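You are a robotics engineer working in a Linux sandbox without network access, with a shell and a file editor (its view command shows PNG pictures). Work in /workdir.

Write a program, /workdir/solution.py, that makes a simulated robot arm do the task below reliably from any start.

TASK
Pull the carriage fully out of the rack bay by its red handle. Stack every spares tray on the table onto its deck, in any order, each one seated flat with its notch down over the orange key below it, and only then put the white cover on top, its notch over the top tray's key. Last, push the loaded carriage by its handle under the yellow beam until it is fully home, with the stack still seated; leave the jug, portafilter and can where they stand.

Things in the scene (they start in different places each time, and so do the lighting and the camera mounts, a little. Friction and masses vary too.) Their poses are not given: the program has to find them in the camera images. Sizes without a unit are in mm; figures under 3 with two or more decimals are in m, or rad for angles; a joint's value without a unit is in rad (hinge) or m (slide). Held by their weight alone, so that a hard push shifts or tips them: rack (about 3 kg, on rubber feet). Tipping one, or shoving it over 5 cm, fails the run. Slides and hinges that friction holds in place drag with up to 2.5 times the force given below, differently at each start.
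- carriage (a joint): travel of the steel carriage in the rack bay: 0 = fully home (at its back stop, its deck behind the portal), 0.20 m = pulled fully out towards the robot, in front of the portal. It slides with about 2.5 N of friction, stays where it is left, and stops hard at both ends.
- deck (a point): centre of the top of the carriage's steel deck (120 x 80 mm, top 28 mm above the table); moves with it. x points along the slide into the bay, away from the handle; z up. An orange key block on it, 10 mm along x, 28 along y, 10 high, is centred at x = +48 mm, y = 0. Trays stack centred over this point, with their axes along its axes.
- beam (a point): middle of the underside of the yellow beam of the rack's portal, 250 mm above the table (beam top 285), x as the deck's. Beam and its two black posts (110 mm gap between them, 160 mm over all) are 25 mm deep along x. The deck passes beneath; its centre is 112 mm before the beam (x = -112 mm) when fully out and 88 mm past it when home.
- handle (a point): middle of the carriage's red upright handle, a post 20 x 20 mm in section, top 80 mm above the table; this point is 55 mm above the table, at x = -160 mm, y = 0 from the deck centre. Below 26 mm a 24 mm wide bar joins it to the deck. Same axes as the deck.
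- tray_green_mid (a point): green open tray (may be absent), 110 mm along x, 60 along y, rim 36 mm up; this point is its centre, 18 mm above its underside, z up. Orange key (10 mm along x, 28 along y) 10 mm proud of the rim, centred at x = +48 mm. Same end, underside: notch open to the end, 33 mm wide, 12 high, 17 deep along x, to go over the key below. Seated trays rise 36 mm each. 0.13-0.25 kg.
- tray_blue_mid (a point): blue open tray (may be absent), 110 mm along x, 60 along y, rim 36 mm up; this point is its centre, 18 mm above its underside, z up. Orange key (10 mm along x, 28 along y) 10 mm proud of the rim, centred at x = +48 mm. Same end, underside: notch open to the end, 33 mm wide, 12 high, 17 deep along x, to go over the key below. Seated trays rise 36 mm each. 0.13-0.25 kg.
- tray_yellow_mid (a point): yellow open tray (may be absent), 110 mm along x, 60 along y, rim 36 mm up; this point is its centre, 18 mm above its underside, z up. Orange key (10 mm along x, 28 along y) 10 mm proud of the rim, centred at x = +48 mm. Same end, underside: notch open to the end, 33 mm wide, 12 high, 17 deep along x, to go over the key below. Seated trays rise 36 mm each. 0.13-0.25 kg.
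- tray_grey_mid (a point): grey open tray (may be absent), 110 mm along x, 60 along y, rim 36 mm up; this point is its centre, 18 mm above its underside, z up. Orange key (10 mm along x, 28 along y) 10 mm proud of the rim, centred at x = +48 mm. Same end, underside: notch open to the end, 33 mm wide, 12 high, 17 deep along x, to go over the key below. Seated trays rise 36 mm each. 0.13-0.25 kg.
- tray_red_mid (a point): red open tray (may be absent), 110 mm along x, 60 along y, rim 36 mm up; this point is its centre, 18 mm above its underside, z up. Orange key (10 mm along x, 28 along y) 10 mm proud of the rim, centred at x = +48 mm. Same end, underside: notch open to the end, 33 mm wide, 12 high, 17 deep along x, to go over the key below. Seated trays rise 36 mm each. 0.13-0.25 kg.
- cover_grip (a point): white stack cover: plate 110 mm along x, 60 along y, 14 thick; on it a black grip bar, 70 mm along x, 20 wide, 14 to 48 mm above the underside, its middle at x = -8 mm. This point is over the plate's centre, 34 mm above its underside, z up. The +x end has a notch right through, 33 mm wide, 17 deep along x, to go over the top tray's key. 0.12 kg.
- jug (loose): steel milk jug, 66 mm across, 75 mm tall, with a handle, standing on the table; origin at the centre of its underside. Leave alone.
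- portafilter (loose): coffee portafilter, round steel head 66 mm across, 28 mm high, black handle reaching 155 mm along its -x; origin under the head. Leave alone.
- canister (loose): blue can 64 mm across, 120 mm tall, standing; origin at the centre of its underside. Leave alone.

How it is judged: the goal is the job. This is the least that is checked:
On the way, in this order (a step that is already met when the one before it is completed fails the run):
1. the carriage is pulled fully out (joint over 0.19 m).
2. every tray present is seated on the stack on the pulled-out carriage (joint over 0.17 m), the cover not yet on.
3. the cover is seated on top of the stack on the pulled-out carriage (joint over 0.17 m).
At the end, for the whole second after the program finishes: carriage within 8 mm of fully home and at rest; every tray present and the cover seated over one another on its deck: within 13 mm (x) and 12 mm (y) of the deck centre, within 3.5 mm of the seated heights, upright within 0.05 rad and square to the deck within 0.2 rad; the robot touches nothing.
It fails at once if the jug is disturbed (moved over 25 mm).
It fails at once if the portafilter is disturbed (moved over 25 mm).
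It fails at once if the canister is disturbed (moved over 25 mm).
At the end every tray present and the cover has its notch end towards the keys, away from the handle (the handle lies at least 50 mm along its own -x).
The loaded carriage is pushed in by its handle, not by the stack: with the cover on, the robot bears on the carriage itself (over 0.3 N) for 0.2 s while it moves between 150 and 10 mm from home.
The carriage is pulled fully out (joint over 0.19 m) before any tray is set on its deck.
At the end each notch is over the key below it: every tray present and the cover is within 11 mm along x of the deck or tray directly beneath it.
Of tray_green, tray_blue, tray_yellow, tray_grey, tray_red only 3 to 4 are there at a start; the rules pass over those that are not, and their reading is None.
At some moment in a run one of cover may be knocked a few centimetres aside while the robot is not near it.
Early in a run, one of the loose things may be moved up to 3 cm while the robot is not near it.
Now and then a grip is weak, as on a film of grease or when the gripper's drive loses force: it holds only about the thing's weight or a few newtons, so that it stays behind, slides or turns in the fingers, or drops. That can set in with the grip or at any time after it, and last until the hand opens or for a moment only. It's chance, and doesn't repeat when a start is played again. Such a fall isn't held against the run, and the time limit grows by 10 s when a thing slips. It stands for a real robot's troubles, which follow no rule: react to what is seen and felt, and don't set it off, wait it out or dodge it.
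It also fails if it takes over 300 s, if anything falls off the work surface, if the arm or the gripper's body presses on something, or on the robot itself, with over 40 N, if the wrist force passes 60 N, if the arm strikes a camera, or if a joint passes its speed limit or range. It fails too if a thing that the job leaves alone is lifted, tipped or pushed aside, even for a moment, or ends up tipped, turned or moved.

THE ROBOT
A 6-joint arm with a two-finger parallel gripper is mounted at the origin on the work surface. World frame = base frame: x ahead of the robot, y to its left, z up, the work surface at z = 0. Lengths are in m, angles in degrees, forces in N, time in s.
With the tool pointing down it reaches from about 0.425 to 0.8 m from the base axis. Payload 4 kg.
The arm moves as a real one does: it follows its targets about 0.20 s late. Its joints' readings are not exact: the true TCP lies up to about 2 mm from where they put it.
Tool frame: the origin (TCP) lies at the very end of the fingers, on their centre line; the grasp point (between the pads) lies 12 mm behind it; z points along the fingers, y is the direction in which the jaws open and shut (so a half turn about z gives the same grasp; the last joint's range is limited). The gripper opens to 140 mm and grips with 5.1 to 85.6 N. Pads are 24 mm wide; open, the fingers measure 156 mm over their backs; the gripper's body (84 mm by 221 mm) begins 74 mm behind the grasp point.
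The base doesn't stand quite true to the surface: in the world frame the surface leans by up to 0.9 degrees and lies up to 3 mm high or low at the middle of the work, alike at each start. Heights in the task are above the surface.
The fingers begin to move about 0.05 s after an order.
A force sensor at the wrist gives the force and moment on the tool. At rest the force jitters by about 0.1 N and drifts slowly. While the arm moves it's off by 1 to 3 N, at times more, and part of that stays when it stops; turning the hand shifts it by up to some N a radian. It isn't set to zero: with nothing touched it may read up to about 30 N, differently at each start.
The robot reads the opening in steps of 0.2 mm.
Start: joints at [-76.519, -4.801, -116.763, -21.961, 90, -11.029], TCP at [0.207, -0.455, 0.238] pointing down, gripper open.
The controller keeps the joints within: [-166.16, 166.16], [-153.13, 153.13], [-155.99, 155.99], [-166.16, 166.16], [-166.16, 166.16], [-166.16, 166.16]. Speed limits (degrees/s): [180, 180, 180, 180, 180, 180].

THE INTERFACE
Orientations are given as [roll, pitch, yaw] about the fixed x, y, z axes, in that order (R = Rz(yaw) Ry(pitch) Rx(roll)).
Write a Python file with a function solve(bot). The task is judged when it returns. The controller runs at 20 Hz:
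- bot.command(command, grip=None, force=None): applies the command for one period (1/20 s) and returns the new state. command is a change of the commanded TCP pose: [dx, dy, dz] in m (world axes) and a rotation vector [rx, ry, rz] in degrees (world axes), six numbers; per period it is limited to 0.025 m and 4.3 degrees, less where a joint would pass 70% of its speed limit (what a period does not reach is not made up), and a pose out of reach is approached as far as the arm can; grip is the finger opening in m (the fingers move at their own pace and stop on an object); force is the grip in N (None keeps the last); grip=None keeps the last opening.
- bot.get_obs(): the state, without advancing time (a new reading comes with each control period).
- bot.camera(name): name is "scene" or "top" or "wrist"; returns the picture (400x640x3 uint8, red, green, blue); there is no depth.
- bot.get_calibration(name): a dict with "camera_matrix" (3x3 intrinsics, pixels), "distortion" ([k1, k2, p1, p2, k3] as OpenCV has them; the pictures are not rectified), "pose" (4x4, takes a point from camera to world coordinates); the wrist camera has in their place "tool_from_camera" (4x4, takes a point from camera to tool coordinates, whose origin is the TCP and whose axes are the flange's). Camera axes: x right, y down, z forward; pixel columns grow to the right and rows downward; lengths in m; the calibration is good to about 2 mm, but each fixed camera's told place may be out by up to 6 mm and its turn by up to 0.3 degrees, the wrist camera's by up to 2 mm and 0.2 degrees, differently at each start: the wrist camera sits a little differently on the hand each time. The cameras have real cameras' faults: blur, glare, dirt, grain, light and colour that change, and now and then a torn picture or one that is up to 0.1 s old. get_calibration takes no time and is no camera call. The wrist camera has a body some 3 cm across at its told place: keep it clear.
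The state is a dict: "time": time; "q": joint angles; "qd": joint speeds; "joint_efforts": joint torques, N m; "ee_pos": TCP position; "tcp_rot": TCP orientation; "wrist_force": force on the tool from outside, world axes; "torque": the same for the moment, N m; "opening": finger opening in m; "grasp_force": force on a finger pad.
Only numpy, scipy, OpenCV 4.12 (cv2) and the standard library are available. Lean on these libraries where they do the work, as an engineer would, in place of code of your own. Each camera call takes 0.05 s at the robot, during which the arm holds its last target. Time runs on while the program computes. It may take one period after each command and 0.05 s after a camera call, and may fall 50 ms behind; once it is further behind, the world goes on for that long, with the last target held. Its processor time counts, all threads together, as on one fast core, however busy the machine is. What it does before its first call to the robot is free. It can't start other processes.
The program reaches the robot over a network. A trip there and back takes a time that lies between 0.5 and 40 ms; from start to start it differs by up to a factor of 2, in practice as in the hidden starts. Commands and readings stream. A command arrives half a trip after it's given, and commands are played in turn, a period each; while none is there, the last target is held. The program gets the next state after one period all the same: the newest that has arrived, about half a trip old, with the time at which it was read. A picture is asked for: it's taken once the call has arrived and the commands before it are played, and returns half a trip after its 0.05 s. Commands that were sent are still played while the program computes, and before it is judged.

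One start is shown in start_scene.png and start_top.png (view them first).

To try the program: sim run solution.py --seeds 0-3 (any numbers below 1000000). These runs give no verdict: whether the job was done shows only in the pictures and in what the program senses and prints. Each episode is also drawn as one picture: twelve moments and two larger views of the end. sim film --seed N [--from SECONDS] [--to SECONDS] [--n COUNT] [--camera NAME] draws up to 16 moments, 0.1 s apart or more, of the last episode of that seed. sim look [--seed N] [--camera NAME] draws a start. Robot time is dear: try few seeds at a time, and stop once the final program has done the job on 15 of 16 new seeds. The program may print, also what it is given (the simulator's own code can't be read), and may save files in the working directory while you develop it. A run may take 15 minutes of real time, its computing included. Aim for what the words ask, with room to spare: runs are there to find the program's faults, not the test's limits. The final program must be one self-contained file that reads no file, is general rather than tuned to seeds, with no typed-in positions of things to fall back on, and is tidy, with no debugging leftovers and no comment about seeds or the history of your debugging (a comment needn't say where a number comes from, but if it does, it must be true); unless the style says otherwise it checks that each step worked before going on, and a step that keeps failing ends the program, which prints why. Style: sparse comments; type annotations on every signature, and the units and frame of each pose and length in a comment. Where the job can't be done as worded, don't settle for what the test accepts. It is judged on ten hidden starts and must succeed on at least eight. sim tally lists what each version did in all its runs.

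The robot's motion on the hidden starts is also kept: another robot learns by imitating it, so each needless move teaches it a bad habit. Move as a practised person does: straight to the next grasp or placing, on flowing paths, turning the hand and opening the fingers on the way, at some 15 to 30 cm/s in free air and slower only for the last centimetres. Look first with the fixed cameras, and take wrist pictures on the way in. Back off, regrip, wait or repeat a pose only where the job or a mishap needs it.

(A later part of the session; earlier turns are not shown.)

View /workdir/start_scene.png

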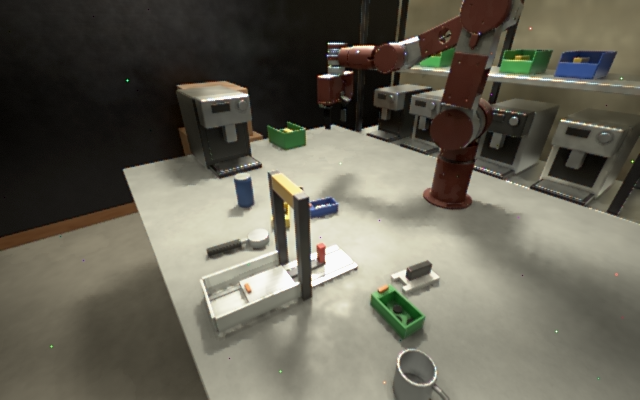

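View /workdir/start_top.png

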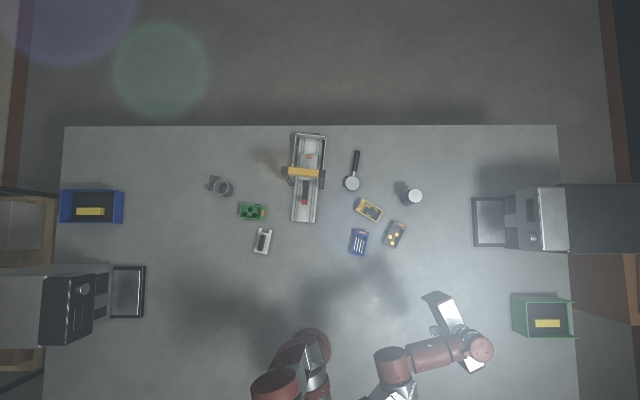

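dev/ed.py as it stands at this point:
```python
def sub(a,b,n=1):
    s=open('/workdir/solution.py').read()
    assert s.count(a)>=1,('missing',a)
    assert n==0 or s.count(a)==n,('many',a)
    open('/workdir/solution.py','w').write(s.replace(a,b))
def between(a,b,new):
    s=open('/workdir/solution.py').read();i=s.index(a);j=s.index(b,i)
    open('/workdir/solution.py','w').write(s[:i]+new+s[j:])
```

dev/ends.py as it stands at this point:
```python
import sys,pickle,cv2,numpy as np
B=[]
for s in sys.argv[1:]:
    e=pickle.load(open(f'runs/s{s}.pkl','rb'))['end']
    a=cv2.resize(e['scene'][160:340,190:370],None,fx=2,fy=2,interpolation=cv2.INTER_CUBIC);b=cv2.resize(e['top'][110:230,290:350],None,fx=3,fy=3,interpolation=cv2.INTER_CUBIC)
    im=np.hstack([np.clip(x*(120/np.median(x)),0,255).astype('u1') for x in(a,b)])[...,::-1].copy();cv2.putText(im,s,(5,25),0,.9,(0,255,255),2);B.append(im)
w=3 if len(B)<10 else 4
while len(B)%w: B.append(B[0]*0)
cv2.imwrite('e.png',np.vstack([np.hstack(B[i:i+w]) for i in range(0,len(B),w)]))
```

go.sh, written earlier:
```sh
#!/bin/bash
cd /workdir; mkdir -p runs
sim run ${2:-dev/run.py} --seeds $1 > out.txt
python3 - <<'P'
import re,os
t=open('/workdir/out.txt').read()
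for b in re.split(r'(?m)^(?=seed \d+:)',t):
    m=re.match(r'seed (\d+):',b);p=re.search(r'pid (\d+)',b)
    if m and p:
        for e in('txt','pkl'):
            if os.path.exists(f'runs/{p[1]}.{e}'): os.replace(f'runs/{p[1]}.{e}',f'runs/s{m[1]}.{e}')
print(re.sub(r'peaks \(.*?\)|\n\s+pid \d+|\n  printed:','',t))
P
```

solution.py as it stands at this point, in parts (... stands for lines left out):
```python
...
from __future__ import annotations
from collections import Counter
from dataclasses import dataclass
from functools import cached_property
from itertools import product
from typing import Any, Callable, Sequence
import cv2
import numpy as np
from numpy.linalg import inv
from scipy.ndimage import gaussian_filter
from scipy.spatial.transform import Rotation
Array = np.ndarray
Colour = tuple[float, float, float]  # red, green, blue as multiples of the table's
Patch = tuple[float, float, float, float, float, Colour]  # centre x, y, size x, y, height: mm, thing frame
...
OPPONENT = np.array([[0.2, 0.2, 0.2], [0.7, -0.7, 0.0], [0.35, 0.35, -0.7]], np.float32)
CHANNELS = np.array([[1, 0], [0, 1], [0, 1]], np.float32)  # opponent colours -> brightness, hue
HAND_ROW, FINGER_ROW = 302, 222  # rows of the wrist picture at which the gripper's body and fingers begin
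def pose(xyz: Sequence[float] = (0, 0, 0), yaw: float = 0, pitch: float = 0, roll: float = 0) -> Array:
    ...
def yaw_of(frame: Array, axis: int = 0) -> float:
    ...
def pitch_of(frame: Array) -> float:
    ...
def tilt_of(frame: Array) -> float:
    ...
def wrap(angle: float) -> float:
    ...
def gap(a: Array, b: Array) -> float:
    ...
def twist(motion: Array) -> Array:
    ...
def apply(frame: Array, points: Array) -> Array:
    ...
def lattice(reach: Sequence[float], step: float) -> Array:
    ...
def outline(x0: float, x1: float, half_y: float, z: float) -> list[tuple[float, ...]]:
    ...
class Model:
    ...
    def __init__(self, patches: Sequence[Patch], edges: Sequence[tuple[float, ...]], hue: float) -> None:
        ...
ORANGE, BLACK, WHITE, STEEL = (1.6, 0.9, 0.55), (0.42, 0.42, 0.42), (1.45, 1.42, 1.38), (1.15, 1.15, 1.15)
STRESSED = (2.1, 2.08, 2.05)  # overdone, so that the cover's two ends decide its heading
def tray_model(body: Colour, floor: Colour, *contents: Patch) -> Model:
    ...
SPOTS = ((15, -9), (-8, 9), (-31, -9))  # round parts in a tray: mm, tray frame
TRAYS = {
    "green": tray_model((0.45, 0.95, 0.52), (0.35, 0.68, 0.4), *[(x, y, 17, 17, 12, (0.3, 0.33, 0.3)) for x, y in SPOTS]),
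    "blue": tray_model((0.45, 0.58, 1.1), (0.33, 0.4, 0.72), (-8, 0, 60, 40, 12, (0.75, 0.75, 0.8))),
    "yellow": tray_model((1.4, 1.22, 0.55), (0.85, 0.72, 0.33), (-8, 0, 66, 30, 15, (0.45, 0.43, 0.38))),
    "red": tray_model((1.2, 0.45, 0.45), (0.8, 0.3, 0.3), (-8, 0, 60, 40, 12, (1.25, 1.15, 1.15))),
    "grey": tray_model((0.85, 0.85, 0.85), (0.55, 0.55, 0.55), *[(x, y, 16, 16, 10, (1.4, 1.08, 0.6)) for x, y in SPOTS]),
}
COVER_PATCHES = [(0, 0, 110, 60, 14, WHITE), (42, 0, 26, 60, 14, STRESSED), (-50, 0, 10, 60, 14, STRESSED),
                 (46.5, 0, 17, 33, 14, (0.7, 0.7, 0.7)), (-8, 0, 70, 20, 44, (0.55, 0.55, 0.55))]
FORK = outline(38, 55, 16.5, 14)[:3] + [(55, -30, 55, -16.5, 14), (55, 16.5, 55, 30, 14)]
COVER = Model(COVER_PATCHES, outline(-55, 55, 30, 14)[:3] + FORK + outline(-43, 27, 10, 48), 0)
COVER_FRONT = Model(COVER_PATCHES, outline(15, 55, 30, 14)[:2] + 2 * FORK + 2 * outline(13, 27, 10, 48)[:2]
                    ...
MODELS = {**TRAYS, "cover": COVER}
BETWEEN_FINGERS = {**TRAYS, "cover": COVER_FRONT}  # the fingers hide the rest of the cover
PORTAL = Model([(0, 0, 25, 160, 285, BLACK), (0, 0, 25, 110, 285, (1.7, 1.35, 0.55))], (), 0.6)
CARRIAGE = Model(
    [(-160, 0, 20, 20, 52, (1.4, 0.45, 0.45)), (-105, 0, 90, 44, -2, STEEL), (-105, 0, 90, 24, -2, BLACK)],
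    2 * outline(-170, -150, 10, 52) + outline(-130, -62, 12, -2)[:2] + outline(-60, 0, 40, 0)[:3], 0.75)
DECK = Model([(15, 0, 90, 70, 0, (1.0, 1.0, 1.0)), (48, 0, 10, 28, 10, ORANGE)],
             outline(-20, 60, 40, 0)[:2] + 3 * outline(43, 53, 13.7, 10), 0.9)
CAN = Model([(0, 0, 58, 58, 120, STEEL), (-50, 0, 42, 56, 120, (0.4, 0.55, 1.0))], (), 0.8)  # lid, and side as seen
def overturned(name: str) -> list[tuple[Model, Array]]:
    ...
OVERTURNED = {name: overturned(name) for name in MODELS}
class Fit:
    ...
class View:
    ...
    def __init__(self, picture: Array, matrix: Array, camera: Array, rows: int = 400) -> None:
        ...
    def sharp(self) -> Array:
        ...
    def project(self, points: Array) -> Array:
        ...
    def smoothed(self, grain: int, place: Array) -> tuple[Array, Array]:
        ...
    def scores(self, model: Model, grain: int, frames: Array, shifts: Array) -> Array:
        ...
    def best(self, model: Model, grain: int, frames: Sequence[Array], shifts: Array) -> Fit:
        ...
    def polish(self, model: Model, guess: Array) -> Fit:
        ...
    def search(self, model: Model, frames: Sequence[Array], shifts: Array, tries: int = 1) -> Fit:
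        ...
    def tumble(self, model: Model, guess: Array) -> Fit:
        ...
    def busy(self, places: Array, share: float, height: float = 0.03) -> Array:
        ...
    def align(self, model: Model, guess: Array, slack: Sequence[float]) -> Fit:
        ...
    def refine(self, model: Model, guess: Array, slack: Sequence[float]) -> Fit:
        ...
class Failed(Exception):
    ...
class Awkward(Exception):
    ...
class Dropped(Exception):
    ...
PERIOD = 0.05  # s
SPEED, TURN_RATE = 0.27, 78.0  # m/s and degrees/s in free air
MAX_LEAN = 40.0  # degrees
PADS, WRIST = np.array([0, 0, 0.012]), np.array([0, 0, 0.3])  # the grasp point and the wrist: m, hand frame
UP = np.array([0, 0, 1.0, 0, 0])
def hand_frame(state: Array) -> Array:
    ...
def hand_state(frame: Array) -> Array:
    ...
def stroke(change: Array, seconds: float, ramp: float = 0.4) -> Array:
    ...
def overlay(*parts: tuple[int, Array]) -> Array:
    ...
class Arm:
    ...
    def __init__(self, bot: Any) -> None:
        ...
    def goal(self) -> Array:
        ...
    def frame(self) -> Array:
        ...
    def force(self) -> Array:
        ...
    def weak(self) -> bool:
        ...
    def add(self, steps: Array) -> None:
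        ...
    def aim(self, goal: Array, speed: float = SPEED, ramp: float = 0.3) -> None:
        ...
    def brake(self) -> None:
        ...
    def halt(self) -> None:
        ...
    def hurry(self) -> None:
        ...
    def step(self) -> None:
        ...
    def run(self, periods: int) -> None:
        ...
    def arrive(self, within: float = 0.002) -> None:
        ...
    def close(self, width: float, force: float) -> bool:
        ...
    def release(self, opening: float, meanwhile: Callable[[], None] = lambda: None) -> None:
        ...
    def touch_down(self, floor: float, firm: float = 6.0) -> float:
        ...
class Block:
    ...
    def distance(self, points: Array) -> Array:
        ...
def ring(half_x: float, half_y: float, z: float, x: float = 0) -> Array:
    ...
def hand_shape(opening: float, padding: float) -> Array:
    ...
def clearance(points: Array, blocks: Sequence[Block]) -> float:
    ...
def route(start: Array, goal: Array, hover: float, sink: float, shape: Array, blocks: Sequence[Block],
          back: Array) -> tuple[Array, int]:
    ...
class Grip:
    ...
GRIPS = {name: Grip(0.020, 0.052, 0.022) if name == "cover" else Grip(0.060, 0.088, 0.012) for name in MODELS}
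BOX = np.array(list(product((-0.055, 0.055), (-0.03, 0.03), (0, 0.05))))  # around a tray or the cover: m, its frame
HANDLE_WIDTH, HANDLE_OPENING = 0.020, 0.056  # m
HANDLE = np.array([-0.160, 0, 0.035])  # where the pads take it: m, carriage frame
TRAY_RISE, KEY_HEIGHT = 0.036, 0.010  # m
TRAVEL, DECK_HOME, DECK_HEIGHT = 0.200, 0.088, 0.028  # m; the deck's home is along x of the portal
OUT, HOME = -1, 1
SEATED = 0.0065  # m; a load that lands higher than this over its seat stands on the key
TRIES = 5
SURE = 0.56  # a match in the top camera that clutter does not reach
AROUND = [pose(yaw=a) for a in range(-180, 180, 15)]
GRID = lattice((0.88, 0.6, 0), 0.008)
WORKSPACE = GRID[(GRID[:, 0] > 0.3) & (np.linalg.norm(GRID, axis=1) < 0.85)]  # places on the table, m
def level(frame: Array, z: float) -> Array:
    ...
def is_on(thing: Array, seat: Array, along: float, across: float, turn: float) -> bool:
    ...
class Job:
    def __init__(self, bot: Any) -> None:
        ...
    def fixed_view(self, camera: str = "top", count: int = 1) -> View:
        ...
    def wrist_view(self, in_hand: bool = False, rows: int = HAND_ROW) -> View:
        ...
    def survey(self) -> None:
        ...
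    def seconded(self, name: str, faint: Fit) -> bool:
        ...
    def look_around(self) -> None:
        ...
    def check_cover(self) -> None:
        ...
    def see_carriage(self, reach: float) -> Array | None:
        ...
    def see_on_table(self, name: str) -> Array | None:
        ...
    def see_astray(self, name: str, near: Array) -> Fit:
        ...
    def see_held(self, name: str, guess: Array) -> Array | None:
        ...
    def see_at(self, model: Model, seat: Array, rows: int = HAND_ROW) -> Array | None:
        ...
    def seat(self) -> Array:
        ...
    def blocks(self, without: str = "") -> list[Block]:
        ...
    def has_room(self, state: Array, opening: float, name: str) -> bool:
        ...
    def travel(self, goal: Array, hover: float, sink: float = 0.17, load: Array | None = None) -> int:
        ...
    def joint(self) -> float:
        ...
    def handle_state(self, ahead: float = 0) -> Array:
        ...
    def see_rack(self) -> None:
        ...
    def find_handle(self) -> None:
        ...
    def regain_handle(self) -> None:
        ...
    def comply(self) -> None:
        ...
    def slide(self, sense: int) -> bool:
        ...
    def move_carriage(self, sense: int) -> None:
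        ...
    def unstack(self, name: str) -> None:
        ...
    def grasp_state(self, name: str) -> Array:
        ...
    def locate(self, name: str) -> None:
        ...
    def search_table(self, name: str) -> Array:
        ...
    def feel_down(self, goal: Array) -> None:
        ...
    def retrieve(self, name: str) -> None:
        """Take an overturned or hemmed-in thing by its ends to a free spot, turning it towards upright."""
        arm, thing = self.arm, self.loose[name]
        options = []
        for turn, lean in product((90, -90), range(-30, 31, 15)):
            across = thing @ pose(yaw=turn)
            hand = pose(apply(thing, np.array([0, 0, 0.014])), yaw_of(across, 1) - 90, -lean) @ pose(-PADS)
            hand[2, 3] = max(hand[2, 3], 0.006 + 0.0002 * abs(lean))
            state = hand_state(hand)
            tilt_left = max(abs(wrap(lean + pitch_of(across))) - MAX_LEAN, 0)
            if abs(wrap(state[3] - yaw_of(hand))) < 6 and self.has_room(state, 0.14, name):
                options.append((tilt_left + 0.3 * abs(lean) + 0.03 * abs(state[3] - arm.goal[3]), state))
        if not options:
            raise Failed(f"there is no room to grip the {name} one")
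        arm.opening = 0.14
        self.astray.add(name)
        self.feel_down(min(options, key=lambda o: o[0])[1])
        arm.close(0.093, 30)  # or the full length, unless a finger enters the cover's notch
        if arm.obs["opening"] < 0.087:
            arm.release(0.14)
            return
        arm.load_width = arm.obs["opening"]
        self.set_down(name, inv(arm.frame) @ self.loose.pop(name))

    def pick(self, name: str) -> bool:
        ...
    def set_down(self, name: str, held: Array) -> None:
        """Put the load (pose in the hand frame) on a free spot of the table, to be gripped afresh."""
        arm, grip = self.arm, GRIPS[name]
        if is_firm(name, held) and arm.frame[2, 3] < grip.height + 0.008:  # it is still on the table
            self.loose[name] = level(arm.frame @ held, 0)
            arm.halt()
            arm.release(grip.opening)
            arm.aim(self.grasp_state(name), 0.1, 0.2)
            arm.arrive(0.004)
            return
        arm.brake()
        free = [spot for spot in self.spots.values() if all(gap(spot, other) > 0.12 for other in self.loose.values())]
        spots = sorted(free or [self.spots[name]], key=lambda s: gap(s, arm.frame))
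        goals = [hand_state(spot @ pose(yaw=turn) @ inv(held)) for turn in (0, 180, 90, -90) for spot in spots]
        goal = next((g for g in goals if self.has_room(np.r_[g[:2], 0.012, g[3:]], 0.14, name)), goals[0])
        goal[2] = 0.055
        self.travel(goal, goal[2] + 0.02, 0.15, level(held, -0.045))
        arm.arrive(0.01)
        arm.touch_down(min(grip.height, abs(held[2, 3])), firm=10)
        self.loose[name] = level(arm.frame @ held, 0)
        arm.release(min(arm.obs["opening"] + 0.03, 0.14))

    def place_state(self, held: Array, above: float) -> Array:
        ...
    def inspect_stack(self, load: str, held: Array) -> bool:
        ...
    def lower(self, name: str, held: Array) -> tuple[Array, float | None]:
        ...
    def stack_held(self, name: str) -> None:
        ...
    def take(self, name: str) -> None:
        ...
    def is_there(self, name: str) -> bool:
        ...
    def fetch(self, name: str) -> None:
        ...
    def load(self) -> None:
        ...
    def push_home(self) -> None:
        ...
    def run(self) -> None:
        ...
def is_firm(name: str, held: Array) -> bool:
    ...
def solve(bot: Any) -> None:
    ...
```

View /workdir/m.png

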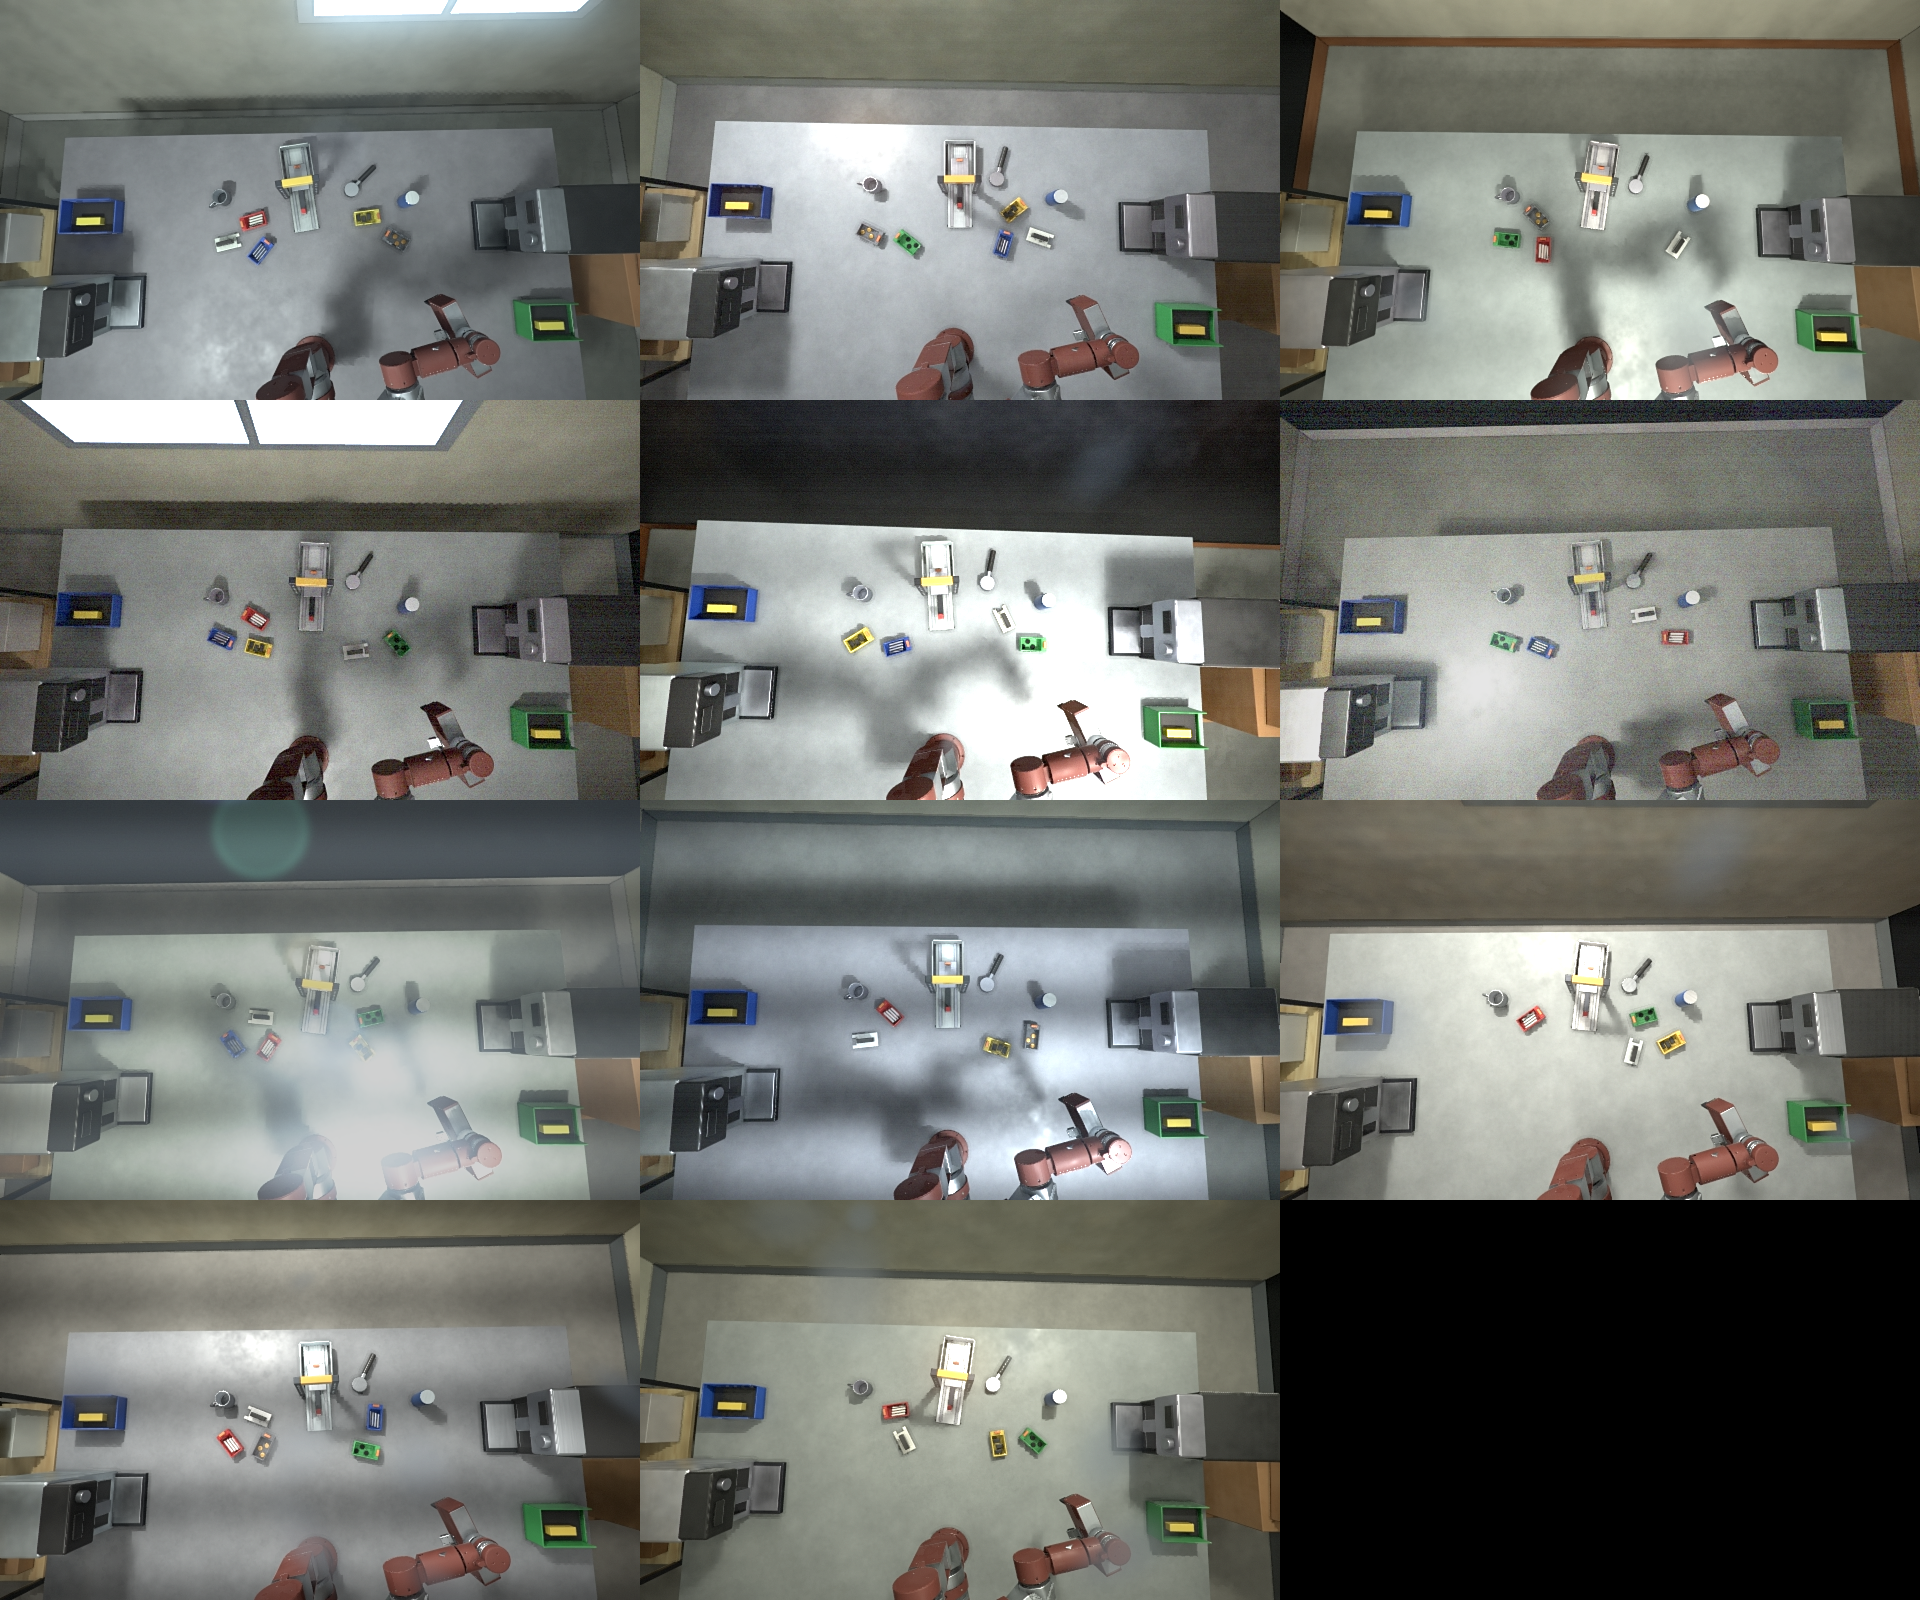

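```bash
cd /workdir && cat > dev/e4.py <<'E'
import sys;sys.path.insert(0,'dev')
from ed import *
between('''        spots = sorted(free or [self.spots[name]]''','''        goal[2] = 0.055
''','''        options = []
        for spot, turn in product(free or [self.spots[name]], (0, 180, 90, -90)):
            goal = hand_state(spot @ pose(yaw=turn) @ inv(held))
            goal[2] = grip.height
            far_out = apply(hand_frame(goal), WRIST)[0] * abs(goal[4]) / 15  # a leaning hand hangs low on that side
            options.append((gap(spot, arm.frame) + 0.2 * (turn != 0) + far_out + 9 * (not self.has_room(goal, 0.14, name)),
                            goal))
        goal = min(options, key=lambda o: o[0])[1]
''')
E
python3 dev/e4.py && python3 -c "import solution" && dev/go.sh 20-23 dev/inject.py && python3 dev/ends.py 20 21 22 23
```

```text
seed 20: ran (101.47 s, 9.47 s of it while the program computed)
  : {'wrist_N': 27.79, 'joint_speed': 0.57}
    INJECT 1 5.6 {'k': 16, 'len': 12, 'gap': 0.001, 'grease': 1}
    6.5 the grip on the handle failed; taking it again
    INJECT 3 15.8 {'d': 0.2, 'len': 5, 'gap': 0.003}
    15.9 the grip on the grey one is not sound
    16.2 the grey one has slipped out of the fingers
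    INJECT 5 30.9 {'d': 0.07, 'len': 5, 'gap': 0.003}
    31.6 the yellow one has slipped out of the fingers
    49.1 the yellow one is overturned or hemmed in; taking it by its ends
    63.5 the grey tray has been shifted on the stack
    INJECT 8 73.1 {'d': 0.12, 'len': 5, 'gap': 0.003}
    99.6 done: grey, yellow, red, cover stacked and the carriage home
seed 21: ran (96.72 s, 7.02 s of it while the program computed)
  : {'wrist_N': 21.54, 'joint_speed': 0.68}
    INJECT 1 5.6 {'k': 16, 'len': 12, 'gap': 0.001, 'grease': 1}
    6.5 the grip on the handle failed; taking it again
    INJECT 3 15.0 {'d': 0.2, 'len': 5, 'gap': 0.003}
    15.1 the grip on the yellow one is not sound
    15.5 the yellow one has slipped out of the fingers
    INJECT 5 28.1 {'d': 0.07, 'len': 5, 'gap': 0.003}
    28.5 the grip on the green one is not sound
    28.7 the green one has slipped out of the fingers
    32.3 the green one is overturned or hemmed in; taking it by its ends
    43.4 the green one is overturned or hemmed in; taking it by its ends
    INJECT 8 58.6 {'d': 0.12, 'len': 5, 'gap': 0.003}
    59.1 the green one has slipped out of the fingers
    85.1 the cover does not look seated any more
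    88.7 the cover does not look seated any more
    90.5 the cover does not look seated any more
    92.2 the cover does not look seated any more
    94.1 the cover does not look seated any more
    94.1 stopped: the cover does not stay seated
seed 22: ran (86.37 s, 10.58 s of it while the program computed)
  : {'wrist_N': 25.35, 'joint_speed': 0.48}
    INJECT 1 5.4 {'k': 16, 'len': 12, 'gap': 0.001, 'grease': 1}
    6.3 the grip on the handle failed; taking it again
    INJECT 3 15.1 {'d': 0.2, 'len': 5, 'gap': 0.003}
    15.2 the grip on the red one is not sound
    15.5 the red one has slipped out of the fingers
    26.9 the grey one has slipped out of the fingers
    INJECT 7 37.9 {'d': 0.004, 'len': 5, 'gap': 0.003}
    INJECT 8 43.2 {'d': 0.12, 'len': 5, 'gap': 0.003}
    43.6 the green one has slipped out of the fingers
    47.3 the green one is overturned or hemmed in; taking it by its ends
    63.5 missed the green one
    83.9 stopped: the green one is not to be found
seed 23: ran (58.49 s, 4.71 s of it while the program computed)
  : {'wrist_N': 26.91, 'joint_speed': 0.37}
    INJECT 1 5.6 {'k': 16, 'len': 12, 'gap': 0.001, 'grease': 1}
    6.5 the grip on the handle failed; taking it again
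    14.3 the green one has slipped out of the fingers
    INJECT 5 25.4 {'d': 0.07, 'len': 5, 'gap': 0.003}
    26.0 the yellow one has slipped out of the fingers
    INJECT 7 39.0 {'d': 0.004, 'len': 5, 'gap': 0.003}
    INJECT 8 44.1 {'d': 0.12, 'len': 5, 'gap': 0.003}
    44.6 the cover one has slipped out of the fingers
    56.4 stopped: the cover one is not to be found
seed 20 drawn, picture: /workdir/pics/film_41_20.png
seed 21 drawn, picture: /workdir/pics/film_41_21.png
seed 22 drawn, picture: /workdir/pics/film_41_22.png
seed 23 drawn, picture: /workdir/pics/film_41_23.png
4 run
```

```bash
cd /workdir && for s in 20 21 22 23; do echo == $s; grep -v "search \[\|refine \[\|tumble \[\|travel\|fetch\|take \[\|look_around" runs/s$s.txt | awk '$1>24' | cut -c1-170; done
```

View /workdir/e.png

```text
== 20
 24.28 see_held ['grey'] -> (-1.2 0.8 -10.0 | r0.2 p1.2 y-0.22)
 24.28 see_at ['222'] -> (594.6 -2.0 27.8 | r-1.6 p-0.9 y0.19)
 24.28 inspect_stack ['grey'] -> True
 25.27 see_held ['grey'] -> (-0.4 0.2 -9.9 | r0.1 p0.1 y-0.06)
 26.36 lower ['grey'] -> (-0.4 0.2 -9.9 | r0.1 p0.1 y-0.06), 0.0003 seat (592.6 -2.0 28.0 | r0.0 p0.0 y0.19) hand (594.4 -2.1 38.2 | r-0.0 p-0.2 y0.19)
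 26.55 see_at [] -> (594.8 -3.3 30.9 | r-0.9 p1.0 y0.39)
 26.55 stack_held ['grey'] -> None
 28.34 see_on_table ['yellow'] -> (449.1 -221.9 0.0 | r0.0 p0.0 y72.93)
 29.64 pick ['yellow'] -> True
 31.28 see_held ['yellow'] -> (2.8 -1.2 -0.5 | r-0.6 p0.5 y0.79)
 31.57 PRINT the yellow one has slipped out of the fingers
 33.08 see_astray ['yellow'] -> [1.15] (566.6 -69.1 -2.4 | r1.0 p-6.5 y2.62)
 35.13 see_astray ['yellow'] -> [0.00] (566.6 -69.1 -2.4 | r1.0 p-6.5 y2.62)
 35.13 see_astray ['yellow'] -> [0.00] (566.6 -69.1 -2.4 | r1.0 p-6.5 y2.62)
 38.01 search_table ['yellow'] -> (570.0 -68.0 0.0 | r0.0 p0.0 y0.00)
 39.77 see_astray ['yellow'] -> [0.00] (570.0 -68.0 0.0 | r0.0 p0.0 y0.00)
 39.77 see_astray ['yellow'] -> [0.00] (570.0 -68.0 0.0 | r0.0 p0.0 y0.00)
 42.73 search_table ['yellow'] -> (570.0 -68.0 0.0 | r0.0 p0.0 y0.00)
 44.49 see_astray ['yellow'] -> [0.00] (570.0 -68.0 0.0 | r0.0 p0.0 y0.00)
 44.49 see_astray ['yellow'] -> [0.00] (570.0 -68.0 0.0 | r0.0 p0.0 y0.00)
 47.42 search_table ['yellow'] -> (570.0 -68.0 0.0 | r0.0 p0.0 y0.00)
 49.15 see_astray ['yellow'] -> [1.13] (573.7 -66.3 29.7 | r0.1 p-4.4 y0.48)
 49.15 locate ['yellow'] -> None
 49.15 PRINT the yellow one is overturned or hemmed in; taking it by its ends
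 53.77 feel_down [] -> None
 57.47 set_down ['yellow'] -> None
 57.47 retrieve ['yellow'] -> None
 58.62 see_astray ['yellow'] -> [1.64] (448.4 -219.6 1.9 | r0.8 p-2.3 y71.05)
 58.62 locate ['yellow'] -> None
 60.53 see_on_table ['yellow'] -> (447.1 -220.4 0.0 | r0.0 p0.0 y71.00)
 61.73 pick ['yellow'] -> True
 63.48 see_held ['yellow'] -> (1.0 0.7 -12.9 | r0.2 p-0.8 y0.20)
 63.48 see_at ['222'] -> (596.3 11.3 27.5 | r0.9 p1.3 y-11.07)
 63.48 see_at ['222'] -> (596.5 11.4 27.7 | r0.9 p1.4 y-11.06)
 63.48 see_at ['222'] -> (596.6 10.9 27.8 | r0.7 p1.0 y-11.03)
 63.48 PRINT the grey tray has been shifted on the stack
 63.48 unstack ['grey'] -> None
 63.48 inspect_stack ['yellow'] -> False
 67.29 set_down ['yellow'] -> None
 67.29 stack_held ['yellow'] -> None
 69.04 see_astray ['grey'] -> [1.57] (595.5 9.7 27.5 | r-0.8 p-0.3 y-11.28)
 69.04 locate ['grey'] -> None
 72.73 feel_down [] -> None
 73.08 pick ['grey'] -> True
 74.03 see_held ['grey'] -> (-0.4 0.0 -25.9 | r0.3 p4.3 y0.34)
 74.03 see_at ['222'] -> (593.1 -0.4 26.2 | r1.7 p1.8 y-0.97)
 74.03 inspect_stack ['grey'] -> True
 75.02 see_held ['grey'] -> (0.4 0.5 -24.7 | r0.3 p3.3 y-0.15)
 75.81 lower ['grey'] -> (0.4 0.5 -24.7 | r0.3 p3.3 y-0.15), 0.0040 seat (591.1 -0.4 28.0 | r0.0 p0.0 y-0.97) hand (591.8 -0.4 57.4 | r-0.0 p-0.1 y-0.95)
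 76.01 see_at [] -> (595.9 -0.1 28.0 | r0.4 p0.5 y-0.82)
 76.01 stack_held ['grey'] -> None
 77.70 see_on_table ['yellow'] -> (451.9 -220.5 0.0 | r0.0 p0.0 y72.53)
 78.99 pick ['yellow'] -> True
 80.49 see_held ['yellow'] -> (1.3 0.0 -13.0 | r0.2 p-1.0 y0.23)
 81.79 lower ['yellow'] -> (1.3 0.0 -13.0 | r0.2 p-1.0 y0.23), -0.0022 seat (591.1 -0.4 66.4 | r0.0 p0.0 y-0.97) hand (591.2 -0.5 77.2 | r-0.0 p-0.2 y-0.97)
 81.98 see_at [] -> (593.6 -0.4 64.2 | r0.9 p-1.5 y-0.71)
 81.98 stack_held ['yellow'] -> None
 83.72 see_on_table ['red'] -> (599.5 254.4 0.0 | r0.0 p0.0 y46.45)
 84.92 pick ['red'] -> True
 86.37 see_held ['red'] -> (1.0 -0.4 -13.5 | r-0.1 p0.2 y0.18)
 87.46 lower ['red'] -> (1.0 -0.4 -13.5 | r-0.1 p0.2 y0.18), 0.0005 seat (591.1 -0.4 101.1 | r0.0 p0.0 y-0.97) hand (591.6 -0.5 115.1 | r-0.0 p-0.2 y-0.96)
 87.66 see_at [] -> None
 87.66 see_at [] -> (594.5 -0.4 101.1 | r0.3 p-1.6 y-0.91)
 87.66 stack_held ['red'] -> None
 89.89 see_on_table ['cover'] -> (480.0 366.5 0.0 | r0.0 p0.0 y95.92)
 91.09 pick ['cover'] -> True
 93.04 see_held ['cover'] -> (0.1 0.3 -22.8 | r-0.3 p0.9 y-0.56)
 94.08 lower ['cover'] -> (0.1 0.3 -22.8 | r-0.3 p0.9 y-0.56), 0.0009 seat (591.1 -0.4 137.3 | r0.0 p0.0 y-0.97) hand (592.2 -0.5 161.0 | r-0.0 p-0.2 y-0.96)
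 94.28 see_at [] -> (593.6 -1.5 140.3 | r-0.9 p0.8 y-0.62)
 94.28 stack_held ['cover'] -> None
 94.28 load [] -> None
 96.38 check_cover [] -> None
 99.62 see_carriage [] -> (795.2 4.5 28.0 | r0.0 p0.0 y1.61)
 99.62 slide ['1'] -> True deck (795.2 1.0 28.0 | r0.0 p0.0 y0.11) j -0.0000 mount -0.23
 99.62 move_carriage ['1'] -> None
 99.62 push_home [] -> None
 99.62 check_cover [] -> None
 99.62 PRINT done: grey, yellow, red, cover stacked and the carriage home
== 21
 25.40 see_on_table ['green'] -> (605.6 -251.5 0.0 | r0.0 p0.0 y105.92)
 26.53 pick ['green'] -> True
 28.48 see_held ['green'] -> (-2.6 -1.2 -30.4 | r-0.0 p-4.9 y-1.35)
 28.48 lower ['green'] -> (-2.6 -1.2 -30.4 | r-0.0 p-4.9 y-1.35), None seat (607.4 9.7 64.0 | r0.0 p0.0 y-6.78) hand (609.0 5.4 119.4 | r0.0 p-0.4 y-4.65)
 28.48 PRINT the grip on the green one is not sound
 28.67 PRINT the green one has slipped out of the fingers
 30.07 see_astray ['green'] -> [1.11] (551.8 -124.9 -18.1 | r-9.6 p4.0 y-103.63)
 32.34 see_astray ['green'] -> [0.69] (584.8 -144.9 41.0 | r180.0 p0.0 y-24.30)
 32.34 locate ['green'] -> None
 32.34 PRINT the green one is overturned or hemmed in; taking it by its ends
 36.79 feel_down [] -> None
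 42.19 set_down ['green'] -> None
 42.19 retrieve ['green'] -> None
 43.44 see_astray ['green'] -> [0.68] (474.1 -373.7 30.0 | r90.0 p0.0 y120.00)
 43.44 locate ['green'] -> None
 43.44 PRINT the green one is overturned or hemmed in; taking it by its ends
 46.73 feel_down [] -> None
 50.18 set_down ['green'] -> None
 50.18 retrieve ['green'] -> None
 51.43 see_astray ['green'] -> [1.67] (496.0 -365.2 1.5 | r0.2 p-2.0 y113.71)
 51.43 locate ['green'] -> None
 55.64 see_on_table ['green'] -> (496.6 -364.2 0.0 | r0.0 p0.0 y113.47)
 56.77 pick ['green'] -> True
 59.08 PRINT the green one has slipped out of the fingers
 60.33 see_astray ['green'] -> [1.46] (595.7 -104.5 1.5 | r-1.8 p-0.7 y19.43)
 60.33 locate ['green'] -> None
 63.99 feel_down [] -> None
 64.34 pick ['green'] -> True
 65.54 see_held ['green'] -> (-0.5 0.9 -10.0 | r0.0 p-0.3 y0.11)
 65.54 see_at ['222'] -> (609.2 12.2 27.7 | r-0.3 p1.7 y-8.03)
 65.54 inspect_stack ['green'] -> True
 66.59 see_held ['green'] -> (-1.4 0.4 -9.9 | r-0.0 p0.8 y-0.04)
 67.67 lower ['green'] -> (-1.4 0.4 -9.9 | r-0.0 p0.8 y-0.04), 0.0003 seat (609.2 12.2 64.0 | r0.0 p0.0 y-8.03) hand (612.0 11.8 74.2 | r-0.0 p-0.2 y-8.03)
 67.86 see_at [] -> (612.2 11.4 64.6 | r-0.5 p-0.0 y-7.67)
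 67.86 stack_held ['green'] -> None
 69.54 see_on_table ['red'] -> (605.7 242.9 0.0 | r0.0 p0.0 y-54.64)
 70.67 pick ['red'] -> True
 72.08 see_held ['red'] -> (-0.3 0.0 -13.4 | r-0.1 p0.5 y-0.30)
 73.11 lower ['red'] -> (-0.3 0.0 -13.4 | r-0.1 p0.5 y-0.30), 0.0010 seat (609.2 12.2 100.2 | r0.0 p0.0 y-8.03) hand (611.0 12.2 114.6 | r0.0 p-0.2 y-8.02)
 73.29 see_at [] -> (611.2 12.2 101.0 | r0.0 p1.3 y-8.29)
 73.29 stack_held ['red'] -> None
 75.33 see_on_table ['cover'] -> (416.6 -261.6 0.0 | r0.0 p0.0 y-8.61)
 76.60 pick ['cover'] -> True
 78.35 see_held ['cover'] -> (-1.8 0.2 -23.1 | r0.4 p0.5 y-0.19)
 79.48 lower ['cover'] -> (-1.8 0.2 -23.1 | r0.4 p0.5 y-0.19), -0.0014 seat (609.2 12.2 136.8 | r0.0 p0.0 y-8.03) hand (611.5 11.9 158.5 | r-0.0 p-0.0 y-8.03)
 79.67 see_at [] -> (613.0 12.2 134.9 | r0.6 p-2.3 y-8.77)
 79.67 stack_held ['cover'] -> None
 79.67 load [] -> None
 81.75 check_cover [] -> None
 85.08 see_carriage [] -> (809.8 -17.1 28.0 | r0.0 p0.0 y-7.33)
 85.08 slide ['1'] -> True deck (809.9 -16.2 28.0 | r0.0 p0.0 y-7.08) j -0.0000 mount -0.18
 85.08 move_carriage ['1'] -> None
 85.08 push_home [] -> None
 85.08 PRINT the cover does not look seated any more
 85.08 unstack ['cover'] -> None
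 85.08 check_cover [] -> None
 88.66 see_astray ['cover'] -> [1.25] (809.8 -12.7 136.0 | r0.3 p0.4 y-7.70)
 88.66 locate ['cover'] -> None
 88.66 load [] -> None
 88.66 PRINT the cover does not look seated any more
 88.66 unstack ['cover'] -> None
 88.66 check_cover [] -> None
 90.46 see_astray ['cover'] -> [1.35] (809.9 -12.7 136.3 | r0.4 p0.3 y-7.78)
 90.46 locate ['cover'] -> None
 90.46 load [] -> None
 90.46 PRINT the cover does not look seated any more
 90.46 unstack ['cover'] -> None
 90.46 check_cover [] -> None
 92.24 see_astray ['cover'] -> [1.32] (810.1 -12.6 137.3 | r0.7 p-0.1 y-7.71)
 92.24 locate ['cover'] -> None
 92.24 load [] -> None
 92.24 PRINT the cover does not look seated any more
 92.24 unstack ['cover'] -> None
 92.24 check_cover [] -> None
 94.07 see_astray ['cover'] -> [1.29] (810.2 -12.5 138.2 | r0.8 p-0.3 y-7.71)
 94.07 locate ['cover'] -> None
 94.07 load [] -> None
 94.07 PRINT the cover does not look seated any more
 94.07 unstack ['cover'] -> None
 94.07 check_cover [] -> None
 94.07 PRINT stopped: the cover does not stay seated
== 22
 25.18 see_on_table ['grey'] -> (472.8 225.9 0.0 | r0.0 p0.0 y-25.08)
 26.37 pick ['grey'] -> True
 26.87 PRINT the grey one has slipped out of the fingers
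 28.37 see_astray ['grey'] -> [1.39] (470.6 218.6 -2.7 | r-0.3 p0.1 y-22.69)
 28.37 locate ['grey'] -> None
 29.68 see_on_table ['grey'] -> (470.7 218.7 0.0 | r0.0 p0.0 y-22.45)
 30.81 pick ['grey'] -> True
 32.31 see_held ['grey'] -> (-1.6 0.3 -14.1 | r0.0 p0.9 y-0.09)
 33.34 lower ['grey'] -> (-1.6 0.3 -14.1 | r0.0 p0.9 y-0.09), -0.0000 seat (594.8 -17.8 64.1 | r0.0 p0.0 y4.72) hand (597.1 -17.6 78.2 | r-0.0 p-0.0 y4.73)
 33.53 see_at [] -> (595.7 -18.0 63.2 | r0.0 p1.5 y4.90)
 33.53 stack_held ['grey'] -> None
 35.22 see_on_table ['blue'] -> (594.2 -259.7 0.0 | r0.0 p0.0 y-5.17)
 36.35 pick ['blue'] -> True
 37.75 see_held ['blue'] -> (-1.5 0.0 -13.9 | r-0.1 p0.9 y0.03)
 38.38 see_held ['blue'] -> (-4.6 -0.1 -25.6 | r-0.1 p2.2 y0.09)
 38.38 lower ['blue'] -> (-4.6 -0.1 -25.6 | r-0.1 p2.2 y0.09), 0.0000 seat (594.8 -17.8 100.1 | r0.0 p0.0 y4.72) hand (601.4 -18.7 125.6 | r-0.2 p-0.8 y4.70)
 38.66 see_at [] -> (599.9 -19.5 100.3 | r-0.4 p0.7 y4.86)
 38.66 stack_held ['blue'] -> None
 40.74 see_on_table ['green'] -> (441.7 -206.2 0.0 | r0.0 p0.0 y-102.77)
 41.93 pick ['green'] -> True
 43.63 PRINT the green one has slipped out of the fingers
 44.93 see_astray ['green'] -> [1.06] (533.7 -134.3 39.9 | r3.4 p1.2 y166.55)
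 47.33 see_astray ['green'] -> [0.00] (533.7 -134.3 39.9 | r3.4 p1.2 y166.55)
 47.33 see_astray ['green'] -> [0.61] (526.7 -150.3 41.0 | r180.0 p0.0 y-4.00)
 47.33 locate ['green'] -> None
 47.33 PRINT the green one is overturned or hemmed in; taking it by its ends
 52.77 feel_down [] -> None
 57.42 set_down ['green'] -> None
 57.42 retrieve ['green'] -> None
 58.82 see_astray ['green'] -> [1.03] (448.8 -254.2 83.7 | r-12.9 p-5.9 y-5.90)
 58.82 locate ['green'] -> None
 63.19 feel_down [] -> None
 63.54 pick ['green'] -> False
 63.54 PRINT missed the green one
 64.84 see_astray ['green'] -> [0.65] (336.9 -370.7 30.0 | r-90.0 p0.0 y-129.70)
 66.76 see_astray ['green'] -> [0.00] (336.9 -370.7 30.0 | r-90.0 p0.0 y-129.70)
 66.76 see_astray ['green'] -> [0.00] (336.9 -370.7 30.0 | r-90.0 p0.0 y-129.70)
 69.85 search_table ['green'] -> (441.8 -220.6 0.0 | r0.0 p0.0 y174.70)
 72.12 see_astray ['green'] -> [0.00] (441.8 -220.6 0.0 | r0.0 p0.0 y174.70)
 72.12 see_astray ['green'] -> [0.00] (441.8 -220.6 0.0 | r0.0 p0.0 y174.70)
 74.49 search_table ['green'] -> (440.8 -220.6 0.0 | r0.0 p0.0 y176.00)
 76.78 see_astray ['green'] -> [0.00] (440.8 -220.6 0.0 | r0.0 p0.0 y176.00)
 76.78 see_astray ['green'] -> [0.00] (440.8 -220.6 0.0 | r0.0 p0.0 y176.00)
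 79.16 search_table ['green'] -> (442.8 -222.6 0.0 | r0.0 p0.0 y178.70)
 81.50 see_astray ['green'] -> [0.00] (442.8 -222.6 0.0 | r0.0 p0.0 y178.70)
 81.50 see_astray ['green'] -> [0.00] (442.8 -222.6 0.0 | r0.0 p0.0 y178.70)
 83.94 search_table ['green'] -> (441.8 -219.6 0.0 | r0.0 p0.0 y173.40)
 83.94 PRINT stopped: the green one is not to be found
== 23
 24.19 pick ['yellow'] -> True
 25.69 see_held ['yellow'] -> (-1.5 -2.2 -12.5 | r-0.5 p3.3 y1.06)
 25.98 PRINT the yellow one has slipped out of the fingers
 27.48 see_astray ['yellow'] -> [1.61] (592.4 -11.8 66.8 | r0.1 p0.4 y-8.55)
 27.48 locate ['yellow'] -> None
 30.18 feel_down [] -> None
 30.53 pick ['yellow'] -> True
 31.48 see_held ['yellow'] -> (-0.4 1.2 -10.0 | r-0.2 p0.5 y-0.01)
 31.48 see_at ['222'] -> (610.9 8.4 33.9 | r1.1 p-1.5 y-6.91)
 31.48 inspect_stack ['yellow'] -> True
 32.47 see_held ['yellow'] -> (-0.6 0.6 -10.7 | r0.0 p0.5 y-0.03)
 33.41 lower ['yellow'] -> (-0.6 0.6 -10.7 | r0.0 p0.5 y-0.03), 0.0016 seat (610.9 8.4 64.2 | r0.0 p0.0 y-6.91) hand (612.3 8.3 76.6 | r-0.0 p-0.1 y-6.92)
 33.60 see_at [] -> (612.7 8.6 64.9 | r-0.1 p0.6 y-7.12)
 33.60 stack_held ['yellow'] -> None
 35.80 see_on_table ['red'] -> (599.5 249.3 0.0 | r0.0 p0.0 y100.34)
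 37.05 pick ['red'] -> True
 38.95 see_held ['red'] -> (1.5 0.3 -13.6 | r0.1 p-1.5 y0.13)
 39.49 see_held ['red'] -> (-2.1 0.2 -29.2 | r0.1 p0.6 y1.29)
 39.49 lower ['red'] -> (-2.1 0.2 -29.2 | r0.1 p0.6 y1.29), 0.0002 seat (610.9 8.4 101.2 | r0.0 p0.0 y-6.91) hand (614.6 8.8 130.5 | r0.0 p-0.9 y-6.83)
 39.77 see_at [] -> (616.4 8.5 103.4 | r-0.1 p0.6 y-5.51)
 39.77 see_at [] -> (613.9 9.2 100.5 | r0.1 p1.0 y-5.50)
 39.77 stack_held ['red'] -> None
 41.67 see_on_table ['cover'] -> (410.1 208.8 0.0 | r0.0 p0.0 y27.90)
 42.96 pick ['cover'] -> True
 44.56 PRINT the cover one has slipped out of the fingers
 45.86 see_astray ['cover'] -> [0.81] (477.3 -14.7 33.0 | r120.0 p0.0 y173.30)
 48.25 see_astray ['cover'] -> [1.35] (431.4 -98.1 85.2 | r21.4 p50.1 y-138.26)
 50.29 see_astray ['cover'] -> [1.03] (507.5 -23.8 35.0 | r28.7 p-4.8 y165.70)
 52.06 see_astray ['cover'] -> [1.38] (451.4 -113.0 62.0 | r15.3 p52.1 y-141.12)
 54.12 see_astray ['cover'] -> [0.00] (451.4 -113.0 62.0 | r15.3 p52.1 y-141.12)
 54.12 see_astray ['cover'] -> [0.00] (451.4 -113.0 62.0 | r15.3 p52.1 y-141.12)
 56.38 search_table ['cover'] -> (557.0 165.0 0.0 | r0.0 p0.0 y-109.00)
 56.38 PRINT stopped: the cover one is not to be found
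```

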